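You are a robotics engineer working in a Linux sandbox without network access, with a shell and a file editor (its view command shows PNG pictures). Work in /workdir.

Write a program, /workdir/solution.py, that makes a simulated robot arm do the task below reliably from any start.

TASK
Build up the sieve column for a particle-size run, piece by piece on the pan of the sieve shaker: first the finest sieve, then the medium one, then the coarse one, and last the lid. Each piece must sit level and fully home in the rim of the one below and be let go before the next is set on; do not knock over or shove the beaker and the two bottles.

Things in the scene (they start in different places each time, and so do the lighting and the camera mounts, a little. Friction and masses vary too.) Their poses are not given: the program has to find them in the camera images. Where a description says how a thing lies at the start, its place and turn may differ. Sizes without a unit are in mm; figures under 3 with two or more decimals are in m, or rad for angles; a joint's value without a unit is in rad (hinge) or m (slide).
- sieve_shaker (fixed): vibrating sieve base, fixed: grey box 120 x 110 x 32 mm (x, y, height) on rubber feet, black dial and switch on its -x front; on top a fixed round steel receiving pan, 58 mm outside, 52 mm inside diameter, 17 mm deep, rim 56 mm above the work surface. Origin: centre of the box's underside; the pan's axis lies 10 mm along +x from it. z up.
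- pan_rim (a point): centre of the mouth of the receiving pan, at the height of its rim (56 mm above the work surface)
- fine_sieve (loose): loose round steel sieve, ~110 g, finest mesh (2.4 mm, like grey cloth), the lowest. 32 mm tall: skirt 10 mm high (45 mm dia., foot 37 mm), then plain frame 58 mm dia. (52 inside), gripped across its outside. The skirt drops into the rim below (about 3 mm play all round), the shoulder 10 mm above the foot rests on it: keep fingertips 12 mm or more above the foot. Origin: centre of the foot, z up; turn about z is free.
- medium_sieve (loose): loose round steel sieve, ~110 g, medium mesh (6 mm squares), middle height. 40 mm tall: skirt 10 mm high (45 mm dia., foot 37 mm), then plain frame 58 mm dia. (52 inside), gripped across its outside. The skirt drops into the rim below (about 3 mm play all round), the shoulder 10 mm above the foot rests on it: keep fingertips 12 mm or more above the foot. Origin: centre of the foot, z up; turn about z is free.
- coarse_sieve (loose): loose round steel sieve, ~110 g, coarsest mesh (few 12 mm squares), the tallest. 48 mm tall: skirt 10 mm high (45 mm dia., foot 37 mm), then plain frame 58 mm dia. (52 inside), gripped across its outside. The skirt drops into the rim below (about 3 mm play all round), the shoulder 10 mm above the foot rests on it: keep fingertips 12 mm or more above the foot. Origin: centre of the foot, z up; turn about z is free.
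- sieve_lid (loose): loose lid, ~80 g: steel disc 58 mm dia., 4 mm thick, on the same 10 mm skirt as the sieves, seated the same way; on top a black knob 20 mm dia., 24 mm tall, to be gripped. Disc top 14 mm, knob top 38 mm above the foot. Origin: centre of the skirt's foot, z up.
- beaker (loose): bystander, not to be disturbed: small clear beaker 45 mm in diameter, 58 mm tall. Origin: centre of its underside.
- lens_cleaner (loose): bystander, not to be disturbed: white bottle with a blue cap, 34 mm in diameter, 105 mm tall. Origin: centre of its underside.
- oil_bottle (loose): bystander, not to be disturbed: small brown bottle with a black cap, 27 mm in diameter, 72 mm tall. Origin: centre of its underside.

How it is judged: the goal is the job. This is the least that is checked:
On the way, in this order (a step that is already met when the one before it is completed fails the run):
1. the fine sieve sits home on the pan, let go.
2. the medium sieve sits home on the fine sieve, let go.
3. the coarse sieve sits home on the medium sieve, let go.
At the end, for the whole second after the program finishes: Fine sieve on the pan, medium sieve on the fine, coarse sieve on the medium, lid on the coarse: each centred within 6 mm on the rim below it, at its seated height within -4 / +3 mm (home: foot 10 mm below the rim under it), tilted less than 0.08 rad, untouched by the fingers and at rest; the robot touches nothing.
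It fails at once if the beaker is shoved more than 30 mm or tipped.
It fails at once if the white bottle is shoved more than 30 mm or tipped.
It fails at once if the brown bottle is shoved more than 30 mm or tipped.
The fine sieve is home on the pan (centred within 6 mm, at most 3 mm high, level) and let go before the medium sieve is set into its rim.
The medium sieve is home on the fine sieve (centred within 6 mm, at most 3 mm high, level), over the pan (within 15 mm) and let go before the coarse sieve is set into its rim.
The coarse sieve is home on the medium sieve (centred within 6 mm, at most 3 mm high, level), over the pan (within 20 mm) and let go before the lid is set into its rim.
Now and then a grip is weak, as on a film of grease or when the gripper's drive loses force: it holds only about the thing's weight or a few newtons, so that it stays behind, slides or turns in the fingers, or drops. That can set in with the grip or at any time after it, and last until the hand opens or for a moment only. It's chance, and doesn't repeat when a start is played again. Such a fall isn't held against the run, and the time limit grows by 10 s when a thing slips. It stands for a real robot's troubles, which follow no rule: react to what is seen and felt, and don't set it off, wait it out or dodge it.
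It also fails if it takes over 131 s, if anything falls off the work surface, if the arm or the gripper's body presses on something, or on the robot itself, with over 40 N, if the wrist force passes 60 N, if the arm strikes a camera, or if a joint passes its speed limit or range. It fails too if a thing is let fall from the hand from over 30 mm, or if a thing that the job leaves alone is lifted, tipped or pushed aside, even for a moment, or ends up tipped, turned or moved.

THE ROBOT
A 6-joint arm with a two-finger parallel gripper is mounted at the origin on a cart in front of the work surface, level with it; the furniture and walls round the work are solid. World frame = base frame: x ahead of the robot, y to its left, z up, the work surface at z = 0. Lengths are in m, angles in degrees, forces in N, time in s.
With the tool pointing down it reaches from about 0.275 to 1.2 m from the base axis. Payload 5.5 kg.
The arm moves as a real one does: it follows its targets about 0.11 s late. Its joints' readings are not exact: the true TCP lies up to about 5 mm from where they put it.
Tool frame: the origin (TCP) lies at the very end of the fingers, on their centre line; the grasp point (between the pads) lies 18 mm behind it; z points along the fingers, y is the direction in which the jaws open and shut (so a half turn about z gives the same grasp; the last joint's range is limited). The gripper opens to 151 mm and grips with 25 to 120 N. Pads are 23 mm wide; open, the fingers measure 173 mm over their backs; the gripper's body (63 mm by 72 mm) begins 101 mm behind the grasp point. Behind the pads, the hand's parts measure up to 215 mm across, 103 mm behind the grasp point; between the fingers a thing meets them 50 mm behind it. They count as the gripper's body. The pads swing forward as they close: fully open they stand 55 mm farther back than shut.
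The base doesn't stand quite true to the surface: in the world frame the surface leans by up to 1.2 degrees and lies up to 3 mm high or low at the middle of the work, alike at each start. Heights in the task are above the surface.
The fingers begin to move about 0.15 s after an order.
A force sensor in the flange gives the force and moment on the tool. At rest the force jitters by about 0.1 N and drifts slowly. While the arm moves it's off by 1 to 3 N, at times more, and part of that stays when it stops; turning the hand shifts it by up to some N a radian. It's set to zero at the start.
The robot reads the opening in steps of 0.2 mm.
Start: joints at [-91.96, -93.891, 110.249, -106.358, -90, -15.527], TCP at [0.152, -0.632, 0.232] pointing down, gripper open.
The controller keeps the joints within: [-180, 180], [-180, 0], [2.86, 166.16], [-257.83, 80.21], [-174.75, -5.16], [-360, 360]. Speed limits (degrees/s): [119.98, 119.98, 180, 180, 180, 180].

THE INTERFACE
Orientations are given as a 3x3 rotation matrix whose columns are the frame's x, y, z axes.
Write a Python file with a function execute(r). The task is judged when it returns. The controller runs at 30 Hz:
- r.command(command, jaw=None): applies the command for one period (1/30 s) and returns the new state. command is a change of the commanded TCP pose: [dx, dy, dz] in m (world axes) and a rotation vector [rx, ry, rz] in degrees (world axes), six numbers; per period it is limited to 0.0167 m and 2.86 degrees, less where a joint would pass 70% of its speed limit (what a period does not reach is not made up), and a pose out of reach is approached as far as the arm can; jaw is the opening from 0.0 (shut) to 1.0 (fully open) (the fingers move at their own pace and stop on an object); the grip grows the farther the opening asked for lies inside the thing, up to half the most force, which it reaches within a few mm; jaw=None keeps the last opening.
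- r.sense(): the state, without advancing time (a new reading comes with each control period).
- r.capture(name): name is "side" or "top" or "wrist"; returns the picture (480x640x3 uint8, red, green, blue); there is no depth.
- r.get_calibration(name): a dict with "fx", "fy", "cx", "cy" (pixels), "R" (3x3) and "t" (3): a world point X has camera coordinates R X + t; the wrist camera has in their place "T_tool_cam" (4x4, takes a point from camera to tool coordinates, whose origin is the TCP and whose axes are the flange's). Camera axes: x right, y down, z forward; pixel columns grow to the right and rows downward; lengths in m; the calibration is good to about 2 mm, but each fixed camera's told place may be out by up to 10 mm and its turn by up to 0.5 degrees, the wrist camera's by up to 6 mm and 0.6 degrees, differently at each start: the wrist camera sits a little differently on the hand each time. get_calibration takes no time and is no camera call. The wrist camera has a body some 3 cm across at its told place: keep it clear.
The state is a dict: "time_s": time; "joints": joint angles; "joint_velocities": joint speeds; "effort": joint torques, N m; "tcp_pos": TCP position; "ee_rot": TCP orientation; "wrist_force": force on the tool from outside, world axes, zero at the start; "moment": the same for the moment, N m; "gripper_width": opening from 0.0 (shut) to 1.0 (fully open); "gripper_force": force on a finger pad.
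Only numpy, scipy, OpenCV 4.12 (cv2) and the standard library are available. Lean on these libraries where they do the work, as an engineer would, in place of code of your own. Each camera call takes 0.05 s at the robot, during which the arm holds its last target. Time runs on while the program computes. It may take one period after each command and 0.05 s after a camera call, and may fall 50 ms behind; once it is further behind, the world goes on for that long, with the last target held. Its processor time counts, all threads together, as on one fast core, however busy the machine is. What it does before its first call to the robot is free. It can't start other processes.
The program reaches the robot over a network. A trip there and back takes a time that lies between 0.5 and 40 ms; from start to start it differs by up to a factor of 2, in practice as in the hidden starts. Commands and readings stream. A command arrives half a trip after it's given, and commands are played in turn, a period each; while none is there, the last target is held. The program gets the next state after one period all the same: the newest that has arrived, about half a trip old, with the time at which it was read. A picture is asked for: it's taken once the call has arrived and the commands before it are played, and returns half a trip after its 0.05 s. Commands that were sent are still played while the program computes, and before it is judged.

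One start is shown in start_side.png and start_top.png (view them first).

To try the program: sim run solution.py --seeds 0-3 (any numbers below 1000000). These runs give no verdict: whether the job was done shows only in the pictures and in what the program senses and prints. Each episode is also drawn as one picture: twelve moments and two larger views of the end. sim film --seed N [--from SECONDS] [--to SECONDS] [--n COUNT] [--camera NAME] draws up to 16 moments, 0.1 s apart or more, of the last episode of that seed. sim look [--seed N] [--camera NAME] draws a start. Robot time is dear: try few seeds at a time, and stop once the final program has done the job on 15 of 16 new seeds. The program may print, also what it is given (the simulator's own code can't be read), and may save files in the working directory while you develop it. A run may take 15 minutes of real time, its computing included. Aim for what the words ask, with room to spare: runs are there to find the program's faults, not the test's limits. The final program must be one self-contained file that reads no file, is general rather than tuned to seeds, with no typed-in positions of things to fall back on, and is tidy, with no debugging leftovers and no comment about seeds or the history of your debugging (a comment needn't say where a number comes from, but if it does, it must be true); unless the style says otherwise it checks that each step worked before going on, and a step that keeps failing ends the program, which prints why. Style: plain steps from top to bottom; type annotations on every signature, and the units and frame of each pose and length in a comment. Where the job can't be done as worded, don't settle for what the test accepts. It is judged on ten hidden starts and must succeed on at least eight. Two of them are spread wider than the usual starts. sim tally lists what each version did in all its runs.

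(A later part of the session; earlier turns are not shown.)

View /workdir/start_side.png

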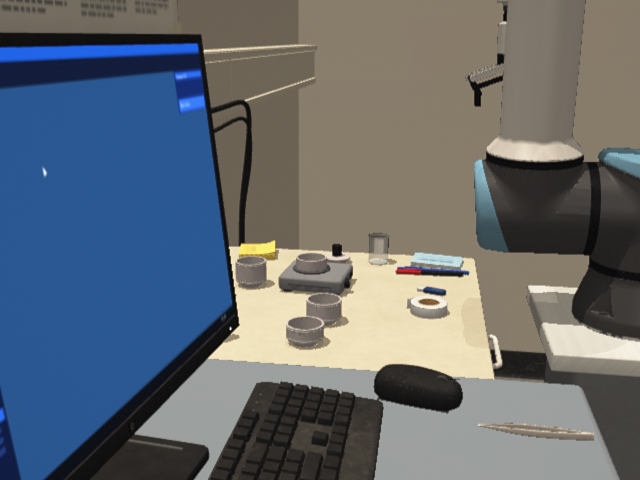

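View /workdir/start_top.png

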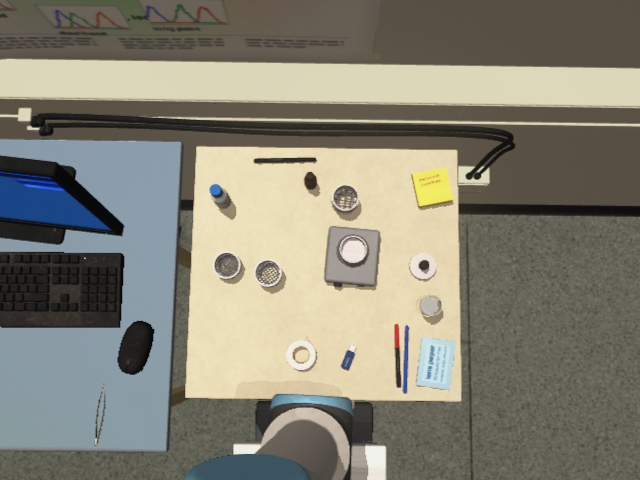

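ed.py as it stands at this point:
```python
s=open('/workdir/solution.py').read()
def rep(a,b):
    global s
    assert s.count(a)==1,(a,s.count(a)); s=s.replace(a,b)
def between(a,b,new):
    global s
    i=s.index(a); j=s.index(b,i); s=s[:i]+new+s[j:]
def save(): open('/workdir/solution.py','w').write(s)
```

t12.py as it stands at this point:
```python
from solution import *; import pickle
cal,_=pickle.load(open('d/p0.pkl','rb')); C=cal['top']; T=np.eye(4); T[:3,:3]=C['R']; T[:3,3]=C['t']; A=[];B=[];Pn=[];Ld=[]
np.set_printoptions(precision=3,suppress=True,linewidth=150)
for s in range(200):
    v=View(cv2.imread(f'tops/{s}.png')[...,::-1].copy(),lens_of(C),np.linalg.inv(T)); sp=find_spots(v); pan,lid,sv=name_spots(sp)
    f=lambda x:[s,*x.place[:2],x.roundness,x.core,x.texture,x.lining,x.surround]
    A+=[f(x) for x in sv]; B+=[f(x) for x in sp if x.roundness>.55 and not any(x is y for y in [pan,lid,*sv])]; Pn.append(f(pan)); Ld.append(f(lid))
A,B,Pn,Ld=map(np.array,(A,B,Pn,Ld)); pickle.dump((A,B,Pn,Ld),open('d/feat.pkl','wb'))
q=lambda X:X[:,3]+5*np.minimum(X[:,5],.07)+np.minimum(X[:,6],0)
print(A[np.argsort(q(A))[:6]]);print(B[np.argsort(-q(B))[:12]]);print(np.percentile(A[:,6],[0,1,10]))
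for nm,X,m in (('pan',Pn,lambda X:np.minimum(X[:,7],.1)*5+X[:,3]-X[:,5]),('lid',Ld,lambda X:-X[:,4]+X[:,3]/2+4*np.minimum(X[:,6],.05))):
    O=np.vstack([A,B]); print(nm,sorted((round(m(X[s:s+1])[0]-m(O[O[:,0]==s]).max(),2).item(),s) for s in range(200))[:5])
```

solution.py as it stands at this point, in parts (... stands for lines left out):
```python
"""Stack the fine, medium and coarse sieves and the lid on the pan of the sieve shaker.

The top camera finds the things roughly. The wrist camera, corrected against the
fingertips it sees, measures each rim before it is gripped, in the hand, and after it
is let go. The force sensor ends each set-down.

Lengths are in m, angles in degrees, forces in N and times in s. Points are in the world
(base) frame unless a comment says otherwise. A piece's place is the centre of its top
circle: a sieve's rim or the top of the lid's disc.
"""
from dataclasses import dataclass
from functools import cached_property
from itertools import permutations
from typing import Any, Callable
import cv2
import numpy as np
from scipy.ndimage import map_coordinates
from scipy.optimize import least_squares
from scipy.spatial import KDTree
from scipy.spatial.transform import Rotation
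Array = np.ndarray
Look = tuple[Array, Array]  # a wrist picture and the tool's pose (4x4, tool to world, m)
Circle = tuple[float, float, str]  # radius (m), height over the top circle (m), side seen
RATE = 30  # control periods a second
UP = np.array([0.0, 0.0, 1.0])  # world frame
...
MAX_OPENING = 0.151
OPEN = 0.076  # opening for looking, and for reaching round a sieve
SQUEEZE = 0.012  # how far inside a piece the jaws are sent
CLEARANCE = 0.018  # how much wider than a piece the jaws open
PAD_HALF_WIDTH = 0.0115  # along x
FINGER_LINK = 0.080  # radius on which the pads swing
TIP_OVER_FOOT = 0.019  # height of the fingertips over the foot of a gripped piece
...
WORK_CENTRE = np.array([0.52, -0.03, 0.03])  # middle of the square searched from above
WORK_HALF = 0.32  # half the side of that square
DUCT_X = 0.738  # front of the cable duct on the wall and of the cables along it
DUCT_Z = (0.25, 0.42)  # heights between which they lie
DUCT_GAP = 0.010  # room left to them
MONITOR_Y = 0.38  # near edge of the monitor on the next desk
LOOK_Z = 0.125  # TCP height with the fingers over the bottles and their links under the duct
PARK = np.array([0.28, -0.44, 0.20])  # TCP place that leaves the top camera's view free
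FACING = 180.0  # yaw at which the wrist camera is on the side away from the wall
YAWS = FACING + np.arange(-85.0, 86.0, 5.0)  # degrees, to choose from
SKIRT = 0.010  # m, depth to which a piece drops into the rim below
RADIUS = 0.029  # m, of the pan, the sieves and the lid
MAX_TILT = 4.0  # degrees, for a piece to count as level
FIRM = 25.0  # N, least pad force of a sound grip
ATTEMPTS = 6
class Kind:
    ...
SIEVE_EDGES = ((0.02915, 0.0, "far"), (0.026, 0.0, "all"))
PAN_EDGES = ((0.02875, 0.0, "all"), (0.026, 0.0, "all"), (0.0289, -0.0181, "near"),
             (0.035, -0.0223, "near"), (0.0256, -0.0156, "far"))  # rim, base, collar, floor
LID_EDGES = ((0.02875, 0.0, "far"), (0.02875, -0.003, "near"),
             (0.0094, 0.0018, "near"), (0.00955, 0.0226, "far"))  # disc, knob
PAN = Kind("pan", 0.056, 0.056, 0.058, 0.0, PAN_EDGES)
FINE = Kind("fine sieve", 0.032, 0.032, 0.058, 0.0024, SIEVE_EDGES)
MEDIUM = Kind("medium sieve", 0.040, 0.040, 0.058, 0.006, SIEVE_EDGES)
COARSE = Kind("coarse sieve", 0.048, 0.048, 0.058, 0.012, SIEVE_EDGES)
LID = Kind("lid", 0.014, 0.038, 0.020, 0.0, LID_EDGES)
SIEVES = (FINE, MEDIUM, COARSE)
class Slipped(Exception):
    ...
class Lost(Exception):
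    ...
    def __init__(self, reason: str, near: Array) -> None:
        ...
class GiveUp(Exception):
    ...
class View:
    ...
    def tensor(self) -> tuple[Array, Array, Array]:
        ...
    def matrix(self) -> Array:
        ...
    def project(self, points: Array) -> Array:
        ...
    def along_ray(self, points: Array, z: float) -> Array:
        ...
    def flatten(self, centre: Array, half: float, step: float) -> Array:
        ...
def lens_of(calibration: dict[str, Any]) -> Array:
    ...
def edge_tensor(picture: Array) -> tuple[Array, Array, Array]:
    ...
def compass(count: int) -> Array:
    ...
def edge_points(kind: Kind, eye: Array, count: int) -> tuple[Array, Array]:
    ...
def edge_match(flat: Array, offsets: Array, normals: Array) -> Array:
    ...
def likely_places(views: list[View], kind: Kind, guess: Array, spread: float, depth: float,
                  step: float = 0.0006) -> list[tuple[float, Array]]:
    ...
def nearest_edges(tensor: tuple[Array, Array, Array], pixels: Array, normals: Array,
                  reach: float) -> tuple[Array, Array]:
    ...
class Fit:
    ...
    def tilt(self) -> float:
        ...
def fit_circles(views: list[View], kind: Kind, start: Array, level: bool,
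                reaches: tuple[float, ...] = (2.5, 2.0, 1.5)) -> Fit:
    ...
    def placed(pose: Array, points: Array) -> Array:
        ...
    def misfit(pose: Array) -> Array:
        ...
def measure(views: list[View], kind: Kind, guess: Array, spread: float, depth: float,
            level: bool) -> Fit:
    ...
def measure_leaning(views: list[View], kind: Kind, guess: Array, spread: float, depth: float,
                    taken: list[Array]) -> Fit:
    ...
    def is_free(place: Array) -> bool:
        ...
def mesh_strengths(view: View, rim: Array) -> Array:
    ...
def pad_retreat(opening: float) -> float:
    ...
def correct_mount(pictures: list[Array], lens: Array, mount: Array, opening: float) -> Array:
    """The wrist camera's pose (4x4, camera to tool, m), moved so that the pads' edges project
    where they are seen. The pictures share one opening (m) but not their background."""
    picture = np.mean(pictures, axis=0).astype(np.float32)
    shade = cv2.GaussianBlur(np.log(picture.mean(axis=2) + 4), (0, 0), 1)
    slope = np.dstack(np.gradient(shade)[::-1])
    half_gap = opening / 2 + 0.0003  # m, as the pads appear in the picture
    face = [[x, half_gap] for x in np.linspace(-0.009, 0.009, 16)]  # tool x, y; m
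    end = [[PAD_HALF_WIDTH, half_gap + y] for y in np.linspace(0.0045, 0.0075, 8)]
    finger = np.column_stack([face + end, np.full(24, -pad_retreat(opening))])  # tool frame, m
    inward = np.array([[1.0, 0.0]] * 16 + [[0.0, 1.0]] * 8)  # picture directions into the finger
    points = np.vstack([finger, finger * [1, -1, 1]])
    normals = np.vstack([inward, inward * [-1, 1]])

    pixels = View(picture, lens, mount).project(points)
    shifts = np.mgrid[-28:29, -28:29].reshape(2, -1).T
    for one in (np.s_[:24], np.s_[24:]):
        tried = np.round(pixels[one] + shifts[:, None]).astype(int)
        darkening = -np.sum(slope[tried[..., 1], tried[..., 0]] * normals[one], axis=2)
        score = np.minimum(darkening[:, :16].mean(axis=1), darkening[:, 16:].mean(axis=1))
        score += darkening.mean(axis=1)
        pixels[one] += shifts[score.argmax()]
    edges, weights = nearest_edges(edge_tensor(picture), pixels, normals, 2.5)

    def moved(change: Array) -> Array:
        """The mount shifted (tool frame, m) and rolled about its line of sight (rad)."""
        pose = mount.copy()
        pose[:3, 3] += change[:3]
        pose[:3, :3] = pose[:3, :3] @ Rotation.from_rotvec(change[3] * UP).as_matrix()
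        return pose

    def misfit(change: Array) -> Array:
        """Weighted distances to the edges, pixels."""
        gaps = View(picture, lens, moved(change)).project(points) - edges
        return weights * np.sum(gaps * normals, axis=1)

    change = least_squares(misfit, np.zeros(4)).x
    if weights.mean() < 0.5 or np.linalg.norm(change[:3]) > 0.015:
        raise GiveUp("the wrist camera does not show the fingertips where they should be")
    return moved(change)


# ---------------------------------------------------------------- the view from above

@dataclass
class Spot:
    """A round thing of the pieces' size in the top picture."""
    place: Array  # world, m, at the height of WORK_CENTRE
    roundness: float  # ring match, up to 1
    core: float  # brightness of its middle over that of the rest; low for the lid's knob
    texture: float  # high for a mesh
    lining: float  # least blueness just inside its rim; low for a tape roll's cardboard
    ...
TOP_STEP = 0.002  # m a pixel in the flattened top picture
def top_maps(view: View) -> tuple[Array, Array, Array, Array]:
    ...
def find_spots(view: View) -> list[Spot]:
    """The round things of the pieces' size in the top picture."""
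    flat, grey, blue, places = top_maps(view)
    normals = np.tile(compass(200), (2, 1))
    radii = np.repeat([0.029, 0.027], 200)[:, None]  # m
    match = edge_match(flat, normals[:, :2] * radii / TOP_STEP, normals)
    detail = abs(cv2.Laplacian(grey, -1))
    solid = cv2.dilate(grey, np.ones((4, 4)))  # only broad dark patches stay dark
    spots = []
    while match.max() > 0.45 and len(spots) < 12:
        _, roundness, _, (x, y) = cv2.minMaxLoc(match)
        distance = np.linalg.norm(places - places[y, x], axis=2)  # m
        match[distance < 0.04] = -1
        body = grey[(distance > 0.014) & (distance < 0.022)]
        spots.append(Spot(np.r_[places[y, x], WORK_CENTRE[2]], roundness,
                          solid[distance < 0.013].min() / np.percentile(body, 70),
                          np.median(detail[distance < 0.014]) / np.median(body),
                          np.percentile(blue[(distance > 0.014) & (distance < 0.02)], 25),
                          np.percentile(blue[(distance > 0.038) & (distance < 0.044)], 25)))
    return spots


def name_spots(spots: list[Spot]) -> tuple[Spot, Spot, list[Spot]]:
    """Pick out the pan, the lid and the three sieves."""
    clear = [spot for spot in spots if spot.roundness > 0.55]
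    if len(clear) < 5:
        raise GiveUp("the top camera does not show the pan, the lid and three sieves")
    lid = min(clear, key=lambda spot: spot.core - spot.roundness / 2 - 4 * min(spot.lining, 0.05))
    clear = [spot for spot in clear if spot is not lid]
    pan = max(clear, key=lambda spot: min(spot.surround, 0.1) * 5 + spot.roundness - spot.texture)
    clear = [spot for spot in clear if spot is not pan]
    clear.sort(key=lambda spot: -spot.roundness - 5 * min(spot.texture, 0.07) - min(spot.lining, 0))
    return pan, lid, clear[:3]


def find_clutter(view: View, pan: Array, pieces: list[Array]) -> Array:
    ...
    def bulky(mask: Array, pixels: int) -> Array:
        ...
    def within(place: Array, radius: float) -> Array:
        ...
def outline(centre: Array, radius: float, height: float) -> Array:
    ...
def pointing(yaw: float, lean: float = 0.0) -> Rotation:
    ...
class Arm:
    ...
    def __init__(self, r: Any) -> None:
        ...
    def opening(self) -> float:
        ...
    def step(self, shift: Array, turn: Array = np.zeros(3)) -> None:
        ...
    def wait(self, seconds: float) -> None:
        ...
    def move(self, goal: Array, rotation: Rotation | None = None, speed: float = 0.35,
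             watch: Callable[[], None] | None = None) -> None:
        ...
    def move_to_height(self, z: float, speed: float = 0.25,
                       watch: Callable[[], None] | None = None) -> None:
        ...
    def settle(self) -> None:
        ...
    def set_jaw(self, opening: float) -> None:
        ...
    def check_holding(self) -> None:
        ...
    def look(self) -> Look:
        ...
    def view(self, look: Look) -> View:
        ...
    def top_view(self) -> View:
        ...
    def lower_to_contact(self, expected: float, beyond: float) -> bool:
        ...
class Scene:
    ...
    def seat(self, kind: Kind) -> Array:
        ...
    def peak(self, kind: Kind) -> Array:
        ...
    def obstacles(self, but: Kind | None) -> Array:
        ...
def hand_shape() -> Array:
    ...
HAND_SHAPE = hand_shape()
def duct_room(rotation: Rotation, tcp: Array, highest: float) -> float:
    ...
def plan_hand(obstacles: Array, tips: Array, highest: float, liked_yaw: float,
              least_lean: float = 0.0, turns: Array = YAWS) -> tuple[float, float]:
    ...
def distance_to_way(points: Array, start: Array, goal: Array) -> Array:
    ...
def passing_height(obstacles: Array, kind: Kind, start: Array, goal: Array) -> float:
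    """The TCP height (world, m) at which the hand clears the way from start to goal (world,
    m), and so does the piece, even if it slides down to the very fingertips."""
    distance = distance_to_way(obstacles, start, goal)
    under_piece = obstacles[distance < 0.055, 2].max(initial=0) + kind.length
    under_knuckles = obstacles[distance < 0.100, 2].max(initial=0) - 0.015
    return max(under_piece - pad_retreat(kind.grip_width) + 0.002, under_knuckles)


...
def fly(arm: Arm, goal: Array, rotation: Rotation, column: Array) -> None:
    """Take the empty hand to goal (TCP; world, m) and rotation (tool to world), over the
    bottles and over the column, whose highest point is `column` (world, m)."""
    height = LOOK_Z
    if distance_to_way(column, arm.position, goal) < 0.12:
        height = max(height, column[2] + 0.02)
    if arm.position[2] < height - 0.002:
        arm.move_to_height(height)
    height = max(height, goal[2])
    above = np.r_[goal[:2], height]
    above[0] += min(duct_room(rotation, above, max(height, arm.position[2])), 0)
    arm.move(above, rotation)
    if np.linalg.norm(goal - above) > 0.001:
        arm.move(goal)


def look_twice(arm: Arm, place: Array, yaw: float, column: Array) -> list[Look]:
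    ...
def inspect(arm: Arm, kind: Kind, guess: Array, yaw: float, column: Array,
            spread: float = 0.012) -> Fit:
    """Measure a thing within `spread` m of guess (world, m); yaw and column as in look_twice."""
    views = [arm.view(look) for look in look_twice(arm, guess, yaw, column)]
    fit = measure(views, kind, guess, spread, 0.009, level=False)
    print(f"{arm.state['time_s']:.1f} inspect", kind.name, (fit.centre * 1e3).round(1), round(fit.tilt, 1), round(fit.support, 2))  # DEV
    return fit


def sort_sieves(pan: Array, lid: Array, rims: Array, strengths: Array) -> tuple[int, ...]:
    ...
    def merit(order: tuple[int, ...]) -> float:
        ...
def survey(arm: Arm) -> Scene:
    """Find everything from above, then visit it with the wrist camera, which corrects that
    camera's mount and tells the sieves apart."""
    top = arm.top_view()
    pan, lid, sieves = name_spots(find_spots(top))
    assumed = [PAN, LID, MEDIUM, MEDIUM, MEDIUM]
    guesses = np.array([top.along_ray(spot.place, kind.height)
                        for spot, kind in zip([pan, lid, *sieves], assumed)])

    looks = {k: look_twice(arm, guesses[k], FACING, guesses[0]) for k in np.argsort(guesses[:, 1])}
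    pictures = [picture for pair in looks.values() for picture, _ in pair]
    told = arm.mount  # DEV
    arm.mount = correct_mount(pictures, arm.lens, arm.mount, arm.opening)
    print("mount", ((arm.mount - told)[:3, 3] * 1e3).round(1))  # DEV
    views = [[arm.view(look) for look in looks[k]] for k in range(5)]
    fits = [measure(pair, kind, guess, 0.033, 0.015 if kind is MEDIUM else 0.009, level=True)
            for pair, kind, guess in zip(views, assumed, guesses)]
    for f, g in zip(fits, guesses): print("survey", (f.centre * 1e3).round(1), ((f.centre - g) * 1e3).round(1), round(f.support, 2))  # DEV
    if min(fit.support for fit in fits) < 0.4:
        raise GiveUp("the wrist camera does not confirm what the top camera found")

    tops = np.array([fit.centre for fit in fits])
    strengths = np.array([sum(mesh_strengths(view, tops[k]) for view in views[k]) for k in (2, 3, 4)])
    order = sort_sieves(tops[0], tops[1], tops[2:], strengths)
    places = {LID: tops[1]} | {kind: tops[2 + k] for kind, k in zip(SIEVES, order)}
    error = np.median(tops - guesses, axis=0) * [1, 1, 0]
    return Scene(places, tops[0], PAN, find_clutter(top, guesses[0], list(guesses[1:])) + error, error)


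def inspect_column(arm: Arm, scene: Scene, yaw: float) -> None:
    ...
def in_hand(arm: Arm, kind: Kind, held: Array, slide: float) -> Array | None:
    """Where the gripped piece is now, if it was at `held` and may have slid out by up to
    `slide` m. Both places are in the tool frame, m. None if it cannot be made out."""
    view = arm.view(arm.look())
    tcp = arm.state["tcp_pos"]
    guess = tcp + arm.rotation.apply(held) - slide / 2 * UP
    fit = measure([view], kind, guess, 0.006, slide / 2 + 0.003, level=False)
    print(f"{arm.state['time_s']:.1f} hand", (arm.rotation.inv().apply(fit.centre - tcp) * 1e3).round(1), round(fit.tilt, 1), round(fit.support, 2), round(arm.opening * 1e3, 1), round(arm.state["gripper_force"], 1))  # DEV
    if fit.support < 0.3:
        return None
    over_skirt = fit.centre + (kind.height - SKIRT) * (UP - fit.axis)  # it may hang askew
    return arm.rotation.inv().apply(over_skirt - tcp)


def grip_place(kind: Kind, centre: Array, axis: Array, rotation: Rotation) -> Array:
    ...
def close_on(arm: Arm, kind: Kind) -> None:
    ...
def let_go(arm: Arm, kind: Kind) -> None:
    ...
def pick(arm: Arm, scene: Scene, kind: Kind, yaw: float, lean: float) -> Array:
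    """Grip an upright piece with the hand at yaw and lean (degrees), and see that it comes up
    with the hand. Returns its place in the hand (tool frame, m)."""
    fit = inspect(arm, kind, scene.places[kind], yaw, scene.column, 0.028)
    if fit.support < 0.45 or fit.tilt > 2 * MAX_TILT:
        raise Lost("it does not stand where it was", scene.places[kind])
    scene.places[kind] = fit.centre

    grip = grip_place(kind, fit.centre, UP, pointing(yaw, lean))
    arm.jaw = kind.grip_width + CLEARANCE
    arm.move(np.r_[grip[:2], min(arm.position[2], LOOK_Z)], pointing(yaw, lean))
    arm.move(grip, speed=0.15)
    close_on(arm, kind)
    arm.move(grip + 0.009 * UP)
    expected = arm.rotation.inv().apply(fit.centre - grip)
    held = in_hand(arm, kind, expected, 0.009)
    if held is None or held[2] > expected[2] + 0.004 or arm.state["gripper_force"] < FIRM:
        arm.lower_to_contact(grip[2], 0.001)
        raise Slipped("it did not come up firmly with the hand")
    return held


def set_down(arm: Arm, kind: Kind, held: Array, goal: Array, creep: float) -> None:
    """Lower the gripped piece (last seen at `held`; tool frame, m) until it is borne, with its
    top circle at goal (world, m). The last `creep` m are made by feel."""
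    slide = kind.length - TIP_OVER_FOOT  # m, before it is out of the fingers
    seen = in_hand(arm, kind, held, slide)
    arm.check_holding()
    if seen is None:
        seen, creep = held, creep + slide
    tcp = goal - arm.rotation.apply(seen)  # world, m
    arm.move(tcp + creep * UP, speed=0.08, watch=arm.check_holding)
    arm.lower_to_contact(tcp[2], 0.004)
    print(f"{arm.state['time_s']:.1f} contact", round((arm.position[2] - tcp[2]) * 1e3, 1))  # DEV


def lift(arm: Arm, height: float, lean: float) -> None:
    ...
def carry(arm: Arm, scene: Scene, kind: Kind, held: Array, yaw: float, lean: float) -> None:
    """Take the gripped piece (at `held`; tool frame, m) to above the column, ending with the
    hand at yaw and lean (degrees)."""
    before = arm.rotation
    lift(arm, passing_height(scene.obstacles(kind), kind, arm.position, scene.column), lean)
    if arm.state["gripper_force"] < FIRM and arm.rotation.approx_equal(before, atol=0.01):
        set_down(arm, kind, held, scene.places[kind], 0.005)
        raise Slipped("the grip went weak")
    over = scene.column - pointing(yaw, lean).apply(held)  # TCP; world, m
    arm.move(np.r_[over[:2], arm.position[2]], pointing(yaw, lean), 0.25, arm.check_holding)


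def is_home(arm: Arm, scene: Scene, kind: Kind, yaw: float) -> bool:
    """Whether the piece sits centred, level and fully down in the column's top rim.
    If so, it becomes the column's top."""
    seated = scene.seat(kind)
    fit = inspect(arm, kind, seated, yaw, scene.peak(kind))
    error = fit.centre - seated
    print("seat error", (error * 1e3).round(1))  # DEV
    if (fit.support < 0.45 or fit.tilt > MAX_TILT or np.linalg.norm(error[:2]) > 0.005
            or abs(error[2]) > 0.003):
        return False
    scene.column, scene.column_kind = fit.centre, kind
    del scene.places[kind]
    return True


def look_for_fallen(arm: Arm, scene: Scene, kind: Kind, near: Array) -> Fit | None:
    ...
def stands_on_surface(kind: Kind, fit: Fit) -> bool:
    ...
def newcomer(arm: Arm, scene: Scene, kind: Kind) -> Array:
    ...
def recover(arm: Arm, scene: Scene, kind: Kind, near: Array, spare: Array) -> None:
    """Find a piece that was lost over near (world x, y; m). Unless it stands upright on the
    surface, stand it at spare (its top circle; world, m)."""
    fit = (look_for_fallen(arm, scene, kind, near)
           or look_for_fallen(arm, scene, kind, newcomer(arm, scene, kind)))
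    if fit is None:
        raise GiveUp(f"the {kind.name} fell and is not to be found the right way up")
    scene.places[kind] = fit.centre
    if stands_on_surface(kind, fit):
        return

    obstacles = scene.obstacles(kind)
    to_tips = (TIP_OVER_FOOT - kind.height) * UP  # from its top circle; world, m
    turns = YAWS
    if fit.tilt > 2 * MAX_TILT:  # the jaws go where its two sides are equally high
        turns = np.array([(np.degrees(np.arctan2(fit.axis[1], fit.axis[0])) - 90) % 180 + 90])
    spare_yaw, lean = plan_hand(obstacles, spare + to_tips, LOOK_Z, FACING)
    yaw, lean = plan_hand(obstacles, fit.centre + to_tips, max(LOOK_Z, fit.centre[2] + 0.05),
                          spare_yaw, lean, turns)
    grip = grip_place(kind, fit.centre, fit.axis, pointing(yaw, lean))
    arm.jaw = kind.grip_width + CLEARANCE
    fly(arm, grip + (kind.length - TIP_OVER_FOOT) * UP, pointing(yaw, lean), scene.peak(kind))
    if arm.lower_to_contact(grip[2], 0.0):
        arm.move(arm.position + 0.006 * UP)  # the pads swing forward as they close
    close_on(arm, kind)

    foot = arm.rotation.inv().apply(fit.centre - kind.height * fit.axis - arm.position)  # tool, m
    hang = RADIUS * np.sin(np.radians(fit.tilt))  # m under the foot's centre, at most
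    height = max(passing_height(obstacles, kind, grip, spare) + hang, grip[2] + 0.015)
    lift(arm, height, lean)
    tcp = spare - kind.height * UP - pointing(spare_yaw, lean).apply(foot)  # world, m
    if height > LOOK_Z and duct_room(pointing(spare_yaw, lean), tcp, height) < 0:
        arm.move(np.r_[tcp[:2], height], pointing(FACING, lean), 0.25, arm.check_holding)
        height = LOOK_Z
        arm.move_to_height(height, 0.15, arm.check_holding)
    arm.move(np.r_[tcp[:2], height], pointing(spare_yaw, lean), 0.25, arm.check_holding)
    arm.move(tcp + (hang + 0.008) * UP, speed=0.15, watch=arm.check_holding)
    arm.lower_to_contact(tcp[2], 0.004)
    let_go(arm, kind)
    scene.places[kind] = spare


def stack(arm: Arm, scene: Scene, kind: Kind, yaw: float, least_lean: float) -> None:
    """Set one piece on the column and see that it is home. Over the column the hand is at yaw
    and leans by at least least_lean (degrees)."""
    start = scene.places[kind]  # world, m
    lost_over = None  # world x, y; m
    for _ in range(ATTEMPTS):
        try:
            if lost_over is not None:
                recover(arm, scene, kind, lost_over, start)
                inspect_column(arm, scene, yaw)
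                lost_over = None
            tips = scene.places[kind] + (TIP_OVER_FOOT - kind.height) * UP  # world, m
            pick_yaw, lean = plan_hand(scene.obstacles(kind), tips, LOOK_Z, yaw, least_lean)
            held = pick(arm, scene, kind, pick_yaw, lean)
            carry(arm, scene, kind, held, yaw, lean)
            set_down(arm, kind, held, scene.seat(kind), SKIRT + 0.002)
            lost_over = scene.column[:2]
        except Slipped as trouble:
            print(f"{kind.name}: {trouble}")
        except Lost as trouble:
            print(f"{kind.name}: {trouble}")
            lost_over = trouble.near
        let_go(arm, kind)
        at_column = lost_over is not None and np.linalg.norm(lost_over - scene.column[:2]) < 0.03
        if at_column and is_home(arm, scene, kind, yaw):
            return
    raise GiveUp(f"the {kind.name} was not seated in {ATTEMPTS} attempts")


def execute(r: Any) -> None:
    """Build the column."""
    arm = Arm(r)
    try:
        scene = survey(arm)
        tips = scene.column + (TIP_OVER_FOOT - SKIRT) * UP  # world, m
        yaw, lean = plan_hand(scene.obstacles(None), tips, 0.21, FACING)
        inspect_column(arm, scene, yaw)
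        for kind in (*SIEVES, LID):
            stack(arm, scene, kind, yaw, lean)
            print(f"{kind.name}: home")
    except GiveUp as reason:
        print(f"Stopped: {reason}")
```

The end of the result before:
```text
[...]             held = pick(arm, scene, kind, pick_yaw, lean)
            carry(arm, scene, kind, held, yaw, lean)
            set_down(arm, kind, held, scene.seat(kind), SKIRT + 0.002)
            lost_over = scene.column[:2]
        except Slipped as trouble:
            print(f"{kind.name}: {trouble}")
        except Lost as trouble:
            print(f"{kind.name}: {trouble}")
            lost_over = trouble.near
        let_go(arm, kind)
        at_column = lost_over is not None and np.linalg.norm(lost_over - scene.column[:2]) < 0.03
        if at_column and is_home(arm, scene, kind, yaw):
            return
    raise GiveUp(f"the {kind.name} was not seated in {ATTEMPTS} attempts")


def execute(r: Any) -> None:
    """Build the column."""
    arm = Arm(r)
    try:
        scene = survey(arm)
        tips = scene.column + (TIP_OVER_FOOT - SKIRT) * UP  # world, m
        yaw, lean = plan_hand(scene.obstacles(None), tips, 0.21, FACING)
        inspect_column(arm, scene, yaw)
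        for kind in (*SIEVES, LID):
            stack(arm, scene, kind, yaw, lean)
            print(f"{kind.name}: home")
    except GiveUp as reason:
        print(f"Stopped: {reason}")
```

```bash
cd /workdir; python3 - <<'E'
import pickle,numpy as np
A,B,Pn,Ld=pickle.load(open('d/feat.pkl','rb'))
q=lambda X:X[:,3]+6*np.minimum(X[:,5],.1)+3*np.minimum(X[:,6],0)
print(sorted(round(q(A[A[:,0]==s]).min()-q(B[B[:,0]==s]).max(initial=0),2).item() for s in range(200))[:6])
from ed import *
rep('''    clear.sort(key=lambda spot: -spot.roundness - 5 * min(spot.texture, 0.07) - min(spot.lining, 0))''','''    clear.sort(key=lambda spot: spot.roundness + 6 * min(spot.texture, 0.1)
               + 3 * min(spot.lining, 0), reverse=True)''')
rep("distance < 0.055, 2]","distance < 0.062, 2]")
rep("under_knuckles = ","under_links = "); rep("under_knuckles)","under_links)")
between("def lift","    over = scene.column",'''def lift(arm: Arm, height: float, lean: float) -> bool:
    """Raise a gripped piece to TCP height `height` (world, m). Close to the wall the hand,
    which leans by `lean` degrees, is first turned to pass the duct. Returns whether it was."""
    must_turn = height > LOOK_Z and duct_room(arm.rotation, arm.position, height) < 0
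    if must_turn:
        arm.move_to_height(LOOK_Z, 0.2, arm.check_holding)
        arm.move(arm.position, pointing(FACING, lean), watch=arm.check_holding)
    arm.move_to_height(height, 0.2, arm.check_holding)
    return must_turn


def carry(arm: Arm, scene: Scene, kind: Kind, held: Array, yaw: float, lean: float) -> None:
    """Take the gripped piece (at `held`; tool frame, m) to above the column, ending with the
    hand at yaw and lean (degrees)."""
    height = passing_height(scene.obstacles(kind), kind, arm.position, scene.column)
    turned = lift(arm, height, lean)
    # A turned hand may not fit back between the piece's neighbours, so it carries on.
    if arm.state["gripper_force"] < FIRM and not turned:
        set_down(arm, kind, held, scene.places[kind], 0.005)
        raise Slipped("the grip went weak")
''')
rep("np.r_[over[:2], arm.position[2]]","np.r_[over[:2], height]")
rep("    arm.lower_to_contact(tcp[2], 0.004)\n    print","    arm.lower_to_contact(tcp[2], 0.005)\n    print")
rep('''    strengths = np.array([sum(mesh_strengths(view, tops[k]) for view in views[k]) for k in (2, 3, 4)])''','''    strengths = np.array([sum(mesh_strengths(view, tops[k]) for view in views[k])
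                          for k in (2, 3, 4)])''')
rep('''    return Scene(places, tops[0], PAN, find_clutter(top, guesses[0], list(guesses[1:])) + error, error)''','''    clutter = find_clutter(top, guesses[0], list(guesses[1:]))
    return Scene(places, tops[0], PAN, clutter + error, error)''')
rep("    tops = np.array([fit.centre for fit in fits])\n","    tops = np.array([fit.centre for fit in fits])  # world, m\n")
rep("assumed)])\n\n    looks","assumed)])  # world, m\n\n    looks")
rep("axis=0) * [1, 1, 0]\n","axis=0) * [1, 1, 0]  # the top camera's; world, m\n")
rep("    start = scene.places[kind]  # world, m\n    lost_over = None  # world x, y; m","    start = scene.places[kind]  # world, m\n    lost_over = None  # where it left the hand, until it is seen again; world x, y; m")
rep("    grip = grip_place(kind, fit.centre, UP, pointing(yaw, lean))\n","    grip = grip_place(kind, fit.centre, UP, pointing(yaw, lean))  # TCP; world, m\n")
rep("fit.axis, pointing(yaw, lean))\n","fit.axis, pointing(yaw, lean))  # TCP; world, m\n")
rep("apply(fit.centre - grip)\n","apply(fit.centre - grip)  # tool frame, m\n")
rep("    seated = scene.seat(kind)\n    fit","    seated = scene.seat(kind)  # world, m\n    fit")
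rep('''    tcp = arm.state["tcp_pos"]\n''','''    tcp = arm.state["tcp_pos"]  # world, m\n''')
rep("- slide / 2 * UP\n","- slide / 2 * UP  # world, m\n")
rep("    above = np.r_[goal[:2], height]\n","    above = np.r_[goal[:2], height]  # TCP; world, m\n")
rep('''        tips = scene.column + (TIP_OVER_FOOT - SKIRT) * UP  # world, m
        yaw, lean = plan_hand(scene.obstacles(None), tips, 0.21, FACING)''','''        # One yaw serves the whole column, from the first set-down to the rise off the lid.
        tips = scene.column + (TIP_OVER_FOOT - SKIRT) * UP  # world, m
        yaw, lean = plan_hand(scene.obstacles(None), tips, tips[2] + 0.145, FACING)''')
rep("Lengths are in m, angles in degrees, forces in N and times in s.","A piece that slips is put back and gripped again. One that falls is looked for and fetched,\nif it lies the right way up.\n\nLengths are in m, angles in degrees, forces in N and times in s.")
save()
E
cp solution.py work.py; grep -v "# DEV" work.py > solution.py
python3 - <<'E'
s=open('/workdir/solution.py').read()
s=s.replace("""    fit = measure(views, kind, guess, spread, 0.009, level=False)
    return fit""","""    return measure(views, kind, guess, spread, 0.009, level=False)""")
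open('/workdir/solution.py','w').write(s)
E
awk 'length>100{print FILENAME":"FNR}' solution.py; python3 -m pyflakes solution.py 2>&1 | head; sed -n 1,95p solution.py; sim run solution.py --seeds 1000-1007 | grep -v "drawn\|printed\|sieve: home"
```

```text
[0.02, 0.07, 0.08, 0.09, 0.1, 0.12]
"""Stack the fine, medium and coarse sieves and the lid on the pan of the sieve shaker.

The top camera finds the things roughly. The wrist camera, corrected against the
fingertips it sees, measures each rim before it is gripped, in the hand, and after it
is let go. The force sensor ends each set-down.

A piece that slips is put back and gripped again. One that falls is looked for and fetched,
if it lies the right way up.

Lengths are in m, angles in degrees, forces in N and times in s. Points are in the world
(base) frame unless a comment says otherwise. A piece's place is the centre of its top
circle: a sieve's rim or the top of the lid's disc.
"""
from dataclasses import dataclass
from functools import cached_property
from itertools import permutations
from typing import Any, Callable

import cv2
import numpy as np
from scipy.ndimage import map_coordinates
from scipy.optimize import least_squares
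from scipy.spatial import KDTree
from scipy.spatial.transform import Rotation

Array = np.ndarray
Look = tuple[Array, Array]  # a wrist picture and the tool's pose (4x4, tool to world, m)
Circle = tuple[float, float, str]  # radius (m), height over the top circle (m), side seen

RATE = 30  # control periods a second
UP = np.array([0.0, 0.0, 1.0])  # world frame

# The hand; lengths in m, tool frame.
MAX_OPENING = 0.151
OPEN = 0.076  # opening for looking, and for reaching round a sieve
SQUEEZE = 0.012  # how far inside a piece the jaws are sent
CLEARANCE = 0.018  # how much wider than a piece the jaws open
PAD_HALF_WIDTH = 0.0115  # along x
FINGER_LINK = 0.080  # radius on which the pads swing
TIP_OVER_FOOT = 0.019  # height of the fingertips over the foot of a gripped piece

# The cell; lengths in m, world frame.
WORK_CENTRE = np.array([0.52, -0.03, 0.03])  # middle of the square searched from above
WORK_HALF = 0.32  # half the side of that square
DUCT_X = 0.738  # front of the cable duct on the wall and of the cables along it
DUCT_Z = (0.25, 0.42)  # heights between which they lie
DUCT_GAP = 0.010  # room left to them
MONITOR_Y = 0.38  # near edge of the monitor on the next desk
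LOOK_Z = 0.125  # TCP height with the fingers over the bottles and their links under the duct
PARK = np.array([0.28, -0.44, 0.20])  # TCP place that leaves the top camera's view free
FACING = 180.0  # yaw at which the wrist camera is on the side away from the wall
YAWS = FACING + np.arange(-85.0, 86.0, 5.0)  # degrees, to choose from

SKIRT = 0.010  # m, depth to which a piece drops into the rim below
RADIUS = 0.029  # m, of the pan, the sieves and the lid
MAX_TILT = 4.0  # degrees, for a piece to count as level
FIRM = 25.0  # N, least pad force of a sound grip
ATTEMPTS = 6


@dataclass(frozen=True)
class Kind:
    """What is known of a thing beforehand."""
    name: str
    height: float  # m, top circle over the foot (pan: over the work surface)
    length: float  # m, from the foot to the highest point
    grip_width: float  # m
    mesh: float  # m, pitch of the mesh; 0 without one
    circles: tuple[Circle, ...]  # its circular edges


# Edges as they show in the wrist pictures. A bead blurs a sieve's near outer edge.
SIEVE_EDGES = ((0.02915, 0.0, "far"), (0.026, 0.0, "all"))
PAN_EDGES = ((0.02875, 0.0, "all"), (0.026, 0.0, "all"), (0.0289, -0.0181, "near"),
             (0.035, -0.0223, "near"), (0.0256, -0.0156, "far"))  # rim, base, collar, floor
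LID_EDGES = ((0.02875, 0.0, "far"), (0.02875, -0.003, "near"),
             (0.0094, 0.0018, "near"), (0.00955, 0.0226, "far"))  # disc, knob
PAN = Kind("pan", 0.056, 0.056, 0.058, 0.0, PAN_EDGES)
FINE = Kind("fine sieve", 0.032, 0.032, 0.058, 0.0024, SIEVE_EDGES)
MEDIUM = Kind("medium sieve", 0.040, 0.040, 0.058, 0.006, SIEVE_EDGES)
COARSE = Kind("coarse sieve", 0.048, 0.048, 0.058, 0.012, SIEVE_EDGES)
LID = Kind("lid", 0.014, 0.038, 0.020, 0.0, LID_EDGES)
SIEVES = (FINE, MEDIUM, COARSE)


class Slipped(Exception):
    """The grip did not hold, and the piece has been put back."""


class Lost(Exception):
    """The piece is neither in the hand nor at its known place."""

    def __init__(self, reason: str, near: Array) -> None:
        super().__init__(reason)
        self.near = near[:2]  # where it was last known to be; world x, y; m
seed 1000: ran (78.0 s, 3.81 s of it while the program computed)
  peaks (forces smoothed over 0.04 s; joint_speed as a share of its limit): {'wrist_N': 16.09, 'joint_speed': 0.53}
    coarse sieve: it did not come up firmly with the hand
    lid: home
seed 1001: ran (69.43 s, 3.42 s of it while the program computed)
  peaks (forces smoothed over 0.04 s; joint_speed as a share of its limit): {'wrist_N': 14.68, 'joint_speed': 0.48}
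    lid: home
seed 1002: ran (80.9 s, 3.74 s of it while the program computed)
  peaks (forces smoothed over 0.04 s; joint_speed as a share of its limit): {'wrist_N': 17.89, 'joint_speed': 0.47}
    coarse sieve: it did not come up firmly with the hand
    lid: home
seed 1003: ran (70.28 s, 3.5 s of it while the program computed)
  peaks (forces smoothed over 0.04 s; joint_speed as a share of its limit): {'wrist_N': 17.15, 'joint_speed': 0.49}
    lid: home
seed 1004: ran (76.57 s, 3.73 s of it while the program computed)
  peaks (forces smoothed over 0.04 s; joint_speed as a share of its limit): {'wrist_N': 16.72, 'joint_speed': 0.5}
    coarse sieve: it did not come up firmly with the hand
    lid: home
seed 1005: ran (71.45 s, 3.59 s of it while the program computed)
  peaks (forces smoothed over 0.04 s; joint_speed as a share of its limit): {'wrist_N': 18.07, 'joint_speed': 0.53}
    lid: home
seed 1006: ran (70.17 s, 3.47 s of it while the program computed)
  peaks (forces smoothed over 0.04 s; joint_speed as a share of its limit): {'wrist_N': 17.38, 'joint_speed': 0.52}
    lid: home
seed 1007: ran (77.12 s, 3.6 s of it while the program computed)
  peaks (forces smoothed over 0.04 s; joint_speed as a share of its limit): {'wrist_N': 17.55, 'joint_speed': 0.53}
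    fine sieve: it did not come up firmly with the hand
    lid: home
8 run
```

```bash
cd /workdir; cp work.py solution.py; python3 - <<'E'
from ed import *
between("    normals = np.tile(compass(200)","    detail = abs",'''
    def rings(*radii: float) -> Array:
        """How well rings of these radii (m) fit about each pixel."""
        outward = compass(200)[:, :2]
        offsets = np.vstack([outward * radius / TOP_STEP for radius in radii])
        return edge_match(flat, offsets, np.tile(outward, (len(radii), 1)))

    match, hole = rings(0.029, 0.027), rings(0.016)
''')
rep("    lining: float","    hole: float  # match of a smaller ring; high for a tape roll\n    lining: float")
rep("np.median(body),\n","np.median(body),\n                          hole[distance < 0.003].max(),\n")
between("    clear.sort(","    return pan, lid",'''    clear.sort(key=lambda spot: spot.roundness + 5 * min(spot.texture, 0.07) - spot.hole / 2,
               reverse=True)
''')
save()
E
sed -i 's/x.lining,x.surround\]/x.lining,x.surround,x.hole]/; s/^q=.*/q=lambda X:X[:,3]+5*np.minimum(X[:,5],.07)-X[:,8]\/2; print(sorted(round(q(A[A[:,0]==s]).min()-q(B[B[:,0]==s]).max(initial=0),2).item() for s in range(200))[:8], np.percentile(A[:,8],[50,99,100]))/' t12.py; python3 t12.py
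cat solution.py wrap.py drop.py > devdrop.py; echo "PLAN={33704:(3,.08),56470:(2,.2),78208:(1,.10),26825:(2,.13)}" >> devdrop.py; sim run devdrop.py --seeds 0-3 | grep -v "survey\|order\|hand \[\|contact\|seat err\|mount\|inspect\|plan"
```

```text
[0.0, 0.01, 0.01, 0.01, 0.01, 0.02, 0.02, 0.03] [0.399 0.796 0.89 ]
[[134.      0.482   0.082   0.814   1.054   0.308   0.009  -0.063   0.8  ]
 [136.      0.45    0.006   0.857   1.091   0.196  -0.005  -0.003   0.82 ]
 [  6.      0.522  -0.018   0.858   1.101   0.185   0.02   -0.001   0.809]
 [134.      0.514  -0.082   0.922   1.047   0.054   0.023  -0.005   0.779]
 [191.      0.468   0.058   0.803   1.036   0.221   0.059  -0.003   0.67 ]
 [148.      0.472  -0.068   0.842   1.062   0.155   0.064  -0.007   0.732]]
[[ 47.      0.692  -0.148   0.912   0.863   0.186   0.079  -0.017   0.464]
 [182.      0.5     0.066   0.848   1.039   0.237   0.054  -0.006   0.528]
 [ 22.      0.7     0.224   0.613   0.564   0.153  -0.011  -0.032   0.13 ]
 [139.      0.694   0.204   0.565   0.791   0.13   -0.023  -0.009   0.038]
 [ 34.      0.706   0.244   0.667   0.667   0.123  -0.009  -0.011   0.246]
 [ 49.      0.496   0.078   0.802   0.857   0.249   0.034  -0.007   0.537]
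 [ 38.      0.442   0.124   0.895   1.22    0.439   0.014  -0.008   0.735]
 [  1.      0.724   0.22    0.58    0.562   0.151  -0.004  -0.005   0.111]
 [ 66.      0.522  -0.076   0.845   0.996   0.232   0.007  -0.005   0.655]
 [101.      0.712   0.198   0.653   0.627   0.202  -0.01   -0.006   0.275]
 [ 84.      0.686   0.25    0.627   0.755   0.175   0.023  -0.005   0.225]
 [ 71.      0.736   0.236   0.614   0.541   0.13   -0.002  -0.006   0.203]]
[-0.089 -0.041 -0.003]
pan [(0.3, 24), (0.44, 8), (0.45, 10), (0.45, 81), (0.46, 165)]
lid [(0.16, 20), (0.23, 38), (0.26, 47), (0.29, 177), (0.36, 151)]
seed 0: ran (100.36 s, 5.56 s of it while the program computed)
  peaks (forces smoothed over 0.04 s; joint_speed as a share of its limit): {'wrist_N': 18.56, 'joint_speed': 0.51}
  printed:
    log 33704
    fine sieve: home
    medium sieve: home
    coarse sieve: home
    FORCED DROP 3 0.08 63.6
    lid: it is not between the fingers
    68.5 fallen [ 0.548 -0.159] [ 564.7 -145.   150.3] 29.8 0.76
    lid: home
seed 1: ran (81.21 s, 7.47 s of it while the program computed)
  peaks (forces smoothed over 0.04 s; joint_speed as a share of its limit): {'wrist_N': 17.23, 'joint_speed': 0.53}
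  printed:
    log 56470
    fine sieve: it did not come up firmly with the hand
    fine sieve: it did not come up firmly with the hand
    fine sieve: home
    medium sieve: home
    FORCED DROP 2 0.2 65.0
    coarse sieve: it is not between the fingers
    68.6 fallen [0.594 0.096] [613.5 107.9  58.7] 29.1 0.34
    77.7 fallen [0.622 0.11 ] [620.1 113.7  54.5] 38.7 0.31
    Stopped: the coarse sieve fell and is not to be found the right way up
seed 2: ran (61.55 s, 8.95 s of it while the program computed)
  peaks (forces smoothed over 0.04 s; joint_speed as a share of its limit): {'wrist_N': 17.86, 'joint_speed': 0.54}
  printed:
    log 78208
    fine sieve: home
    FORCED DROP 1 0.1 33.7
    medium sieve: it is not between the fingers
    36.7 fallen [0.547 0.099] [536.9 151.5  98.9] 30.4 0.62
    medium sieve: it is not between the fingers
    48.1 fallen [0.543 0.152] [539.5 150.   98.1] 40.9 0.4
    58.2 fallen [0.531 0.054] [521.5  51.2  40.2] 45.3 0.35
    Stopped: the medium sieve fell and is not to be found the right way up
seed 3: ran (97.45 s, 5.94 s of it while the program computed)
  peaks (forces smoothed over 0.04 s; joint_speed as a share of its limit): {'wrist_N': 17.07, 'joint_speed': 0.54}
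  printed:
    log 26825
    fine sieve: home
    medium sieve: home
    FORCED DROP 2 0.13 47.0
    coarse sieve: it is not between the fingers
    49.9 fallen [0.554 0.025] [561.3  35.9  77.9] 1.8 0.74
    coarse sieve: home
    lid: home
seed 0 drawn, picture: /workdir/pics/film_49_0.png
seed 1 drawn, picture: /workdir/pics/film_49_1.png
seed 2 drawn, picture: /workdir/pics/film_49_2.png
seed 3 drawn, picture: /workdir/pics/film_49_3.png
4 run
```

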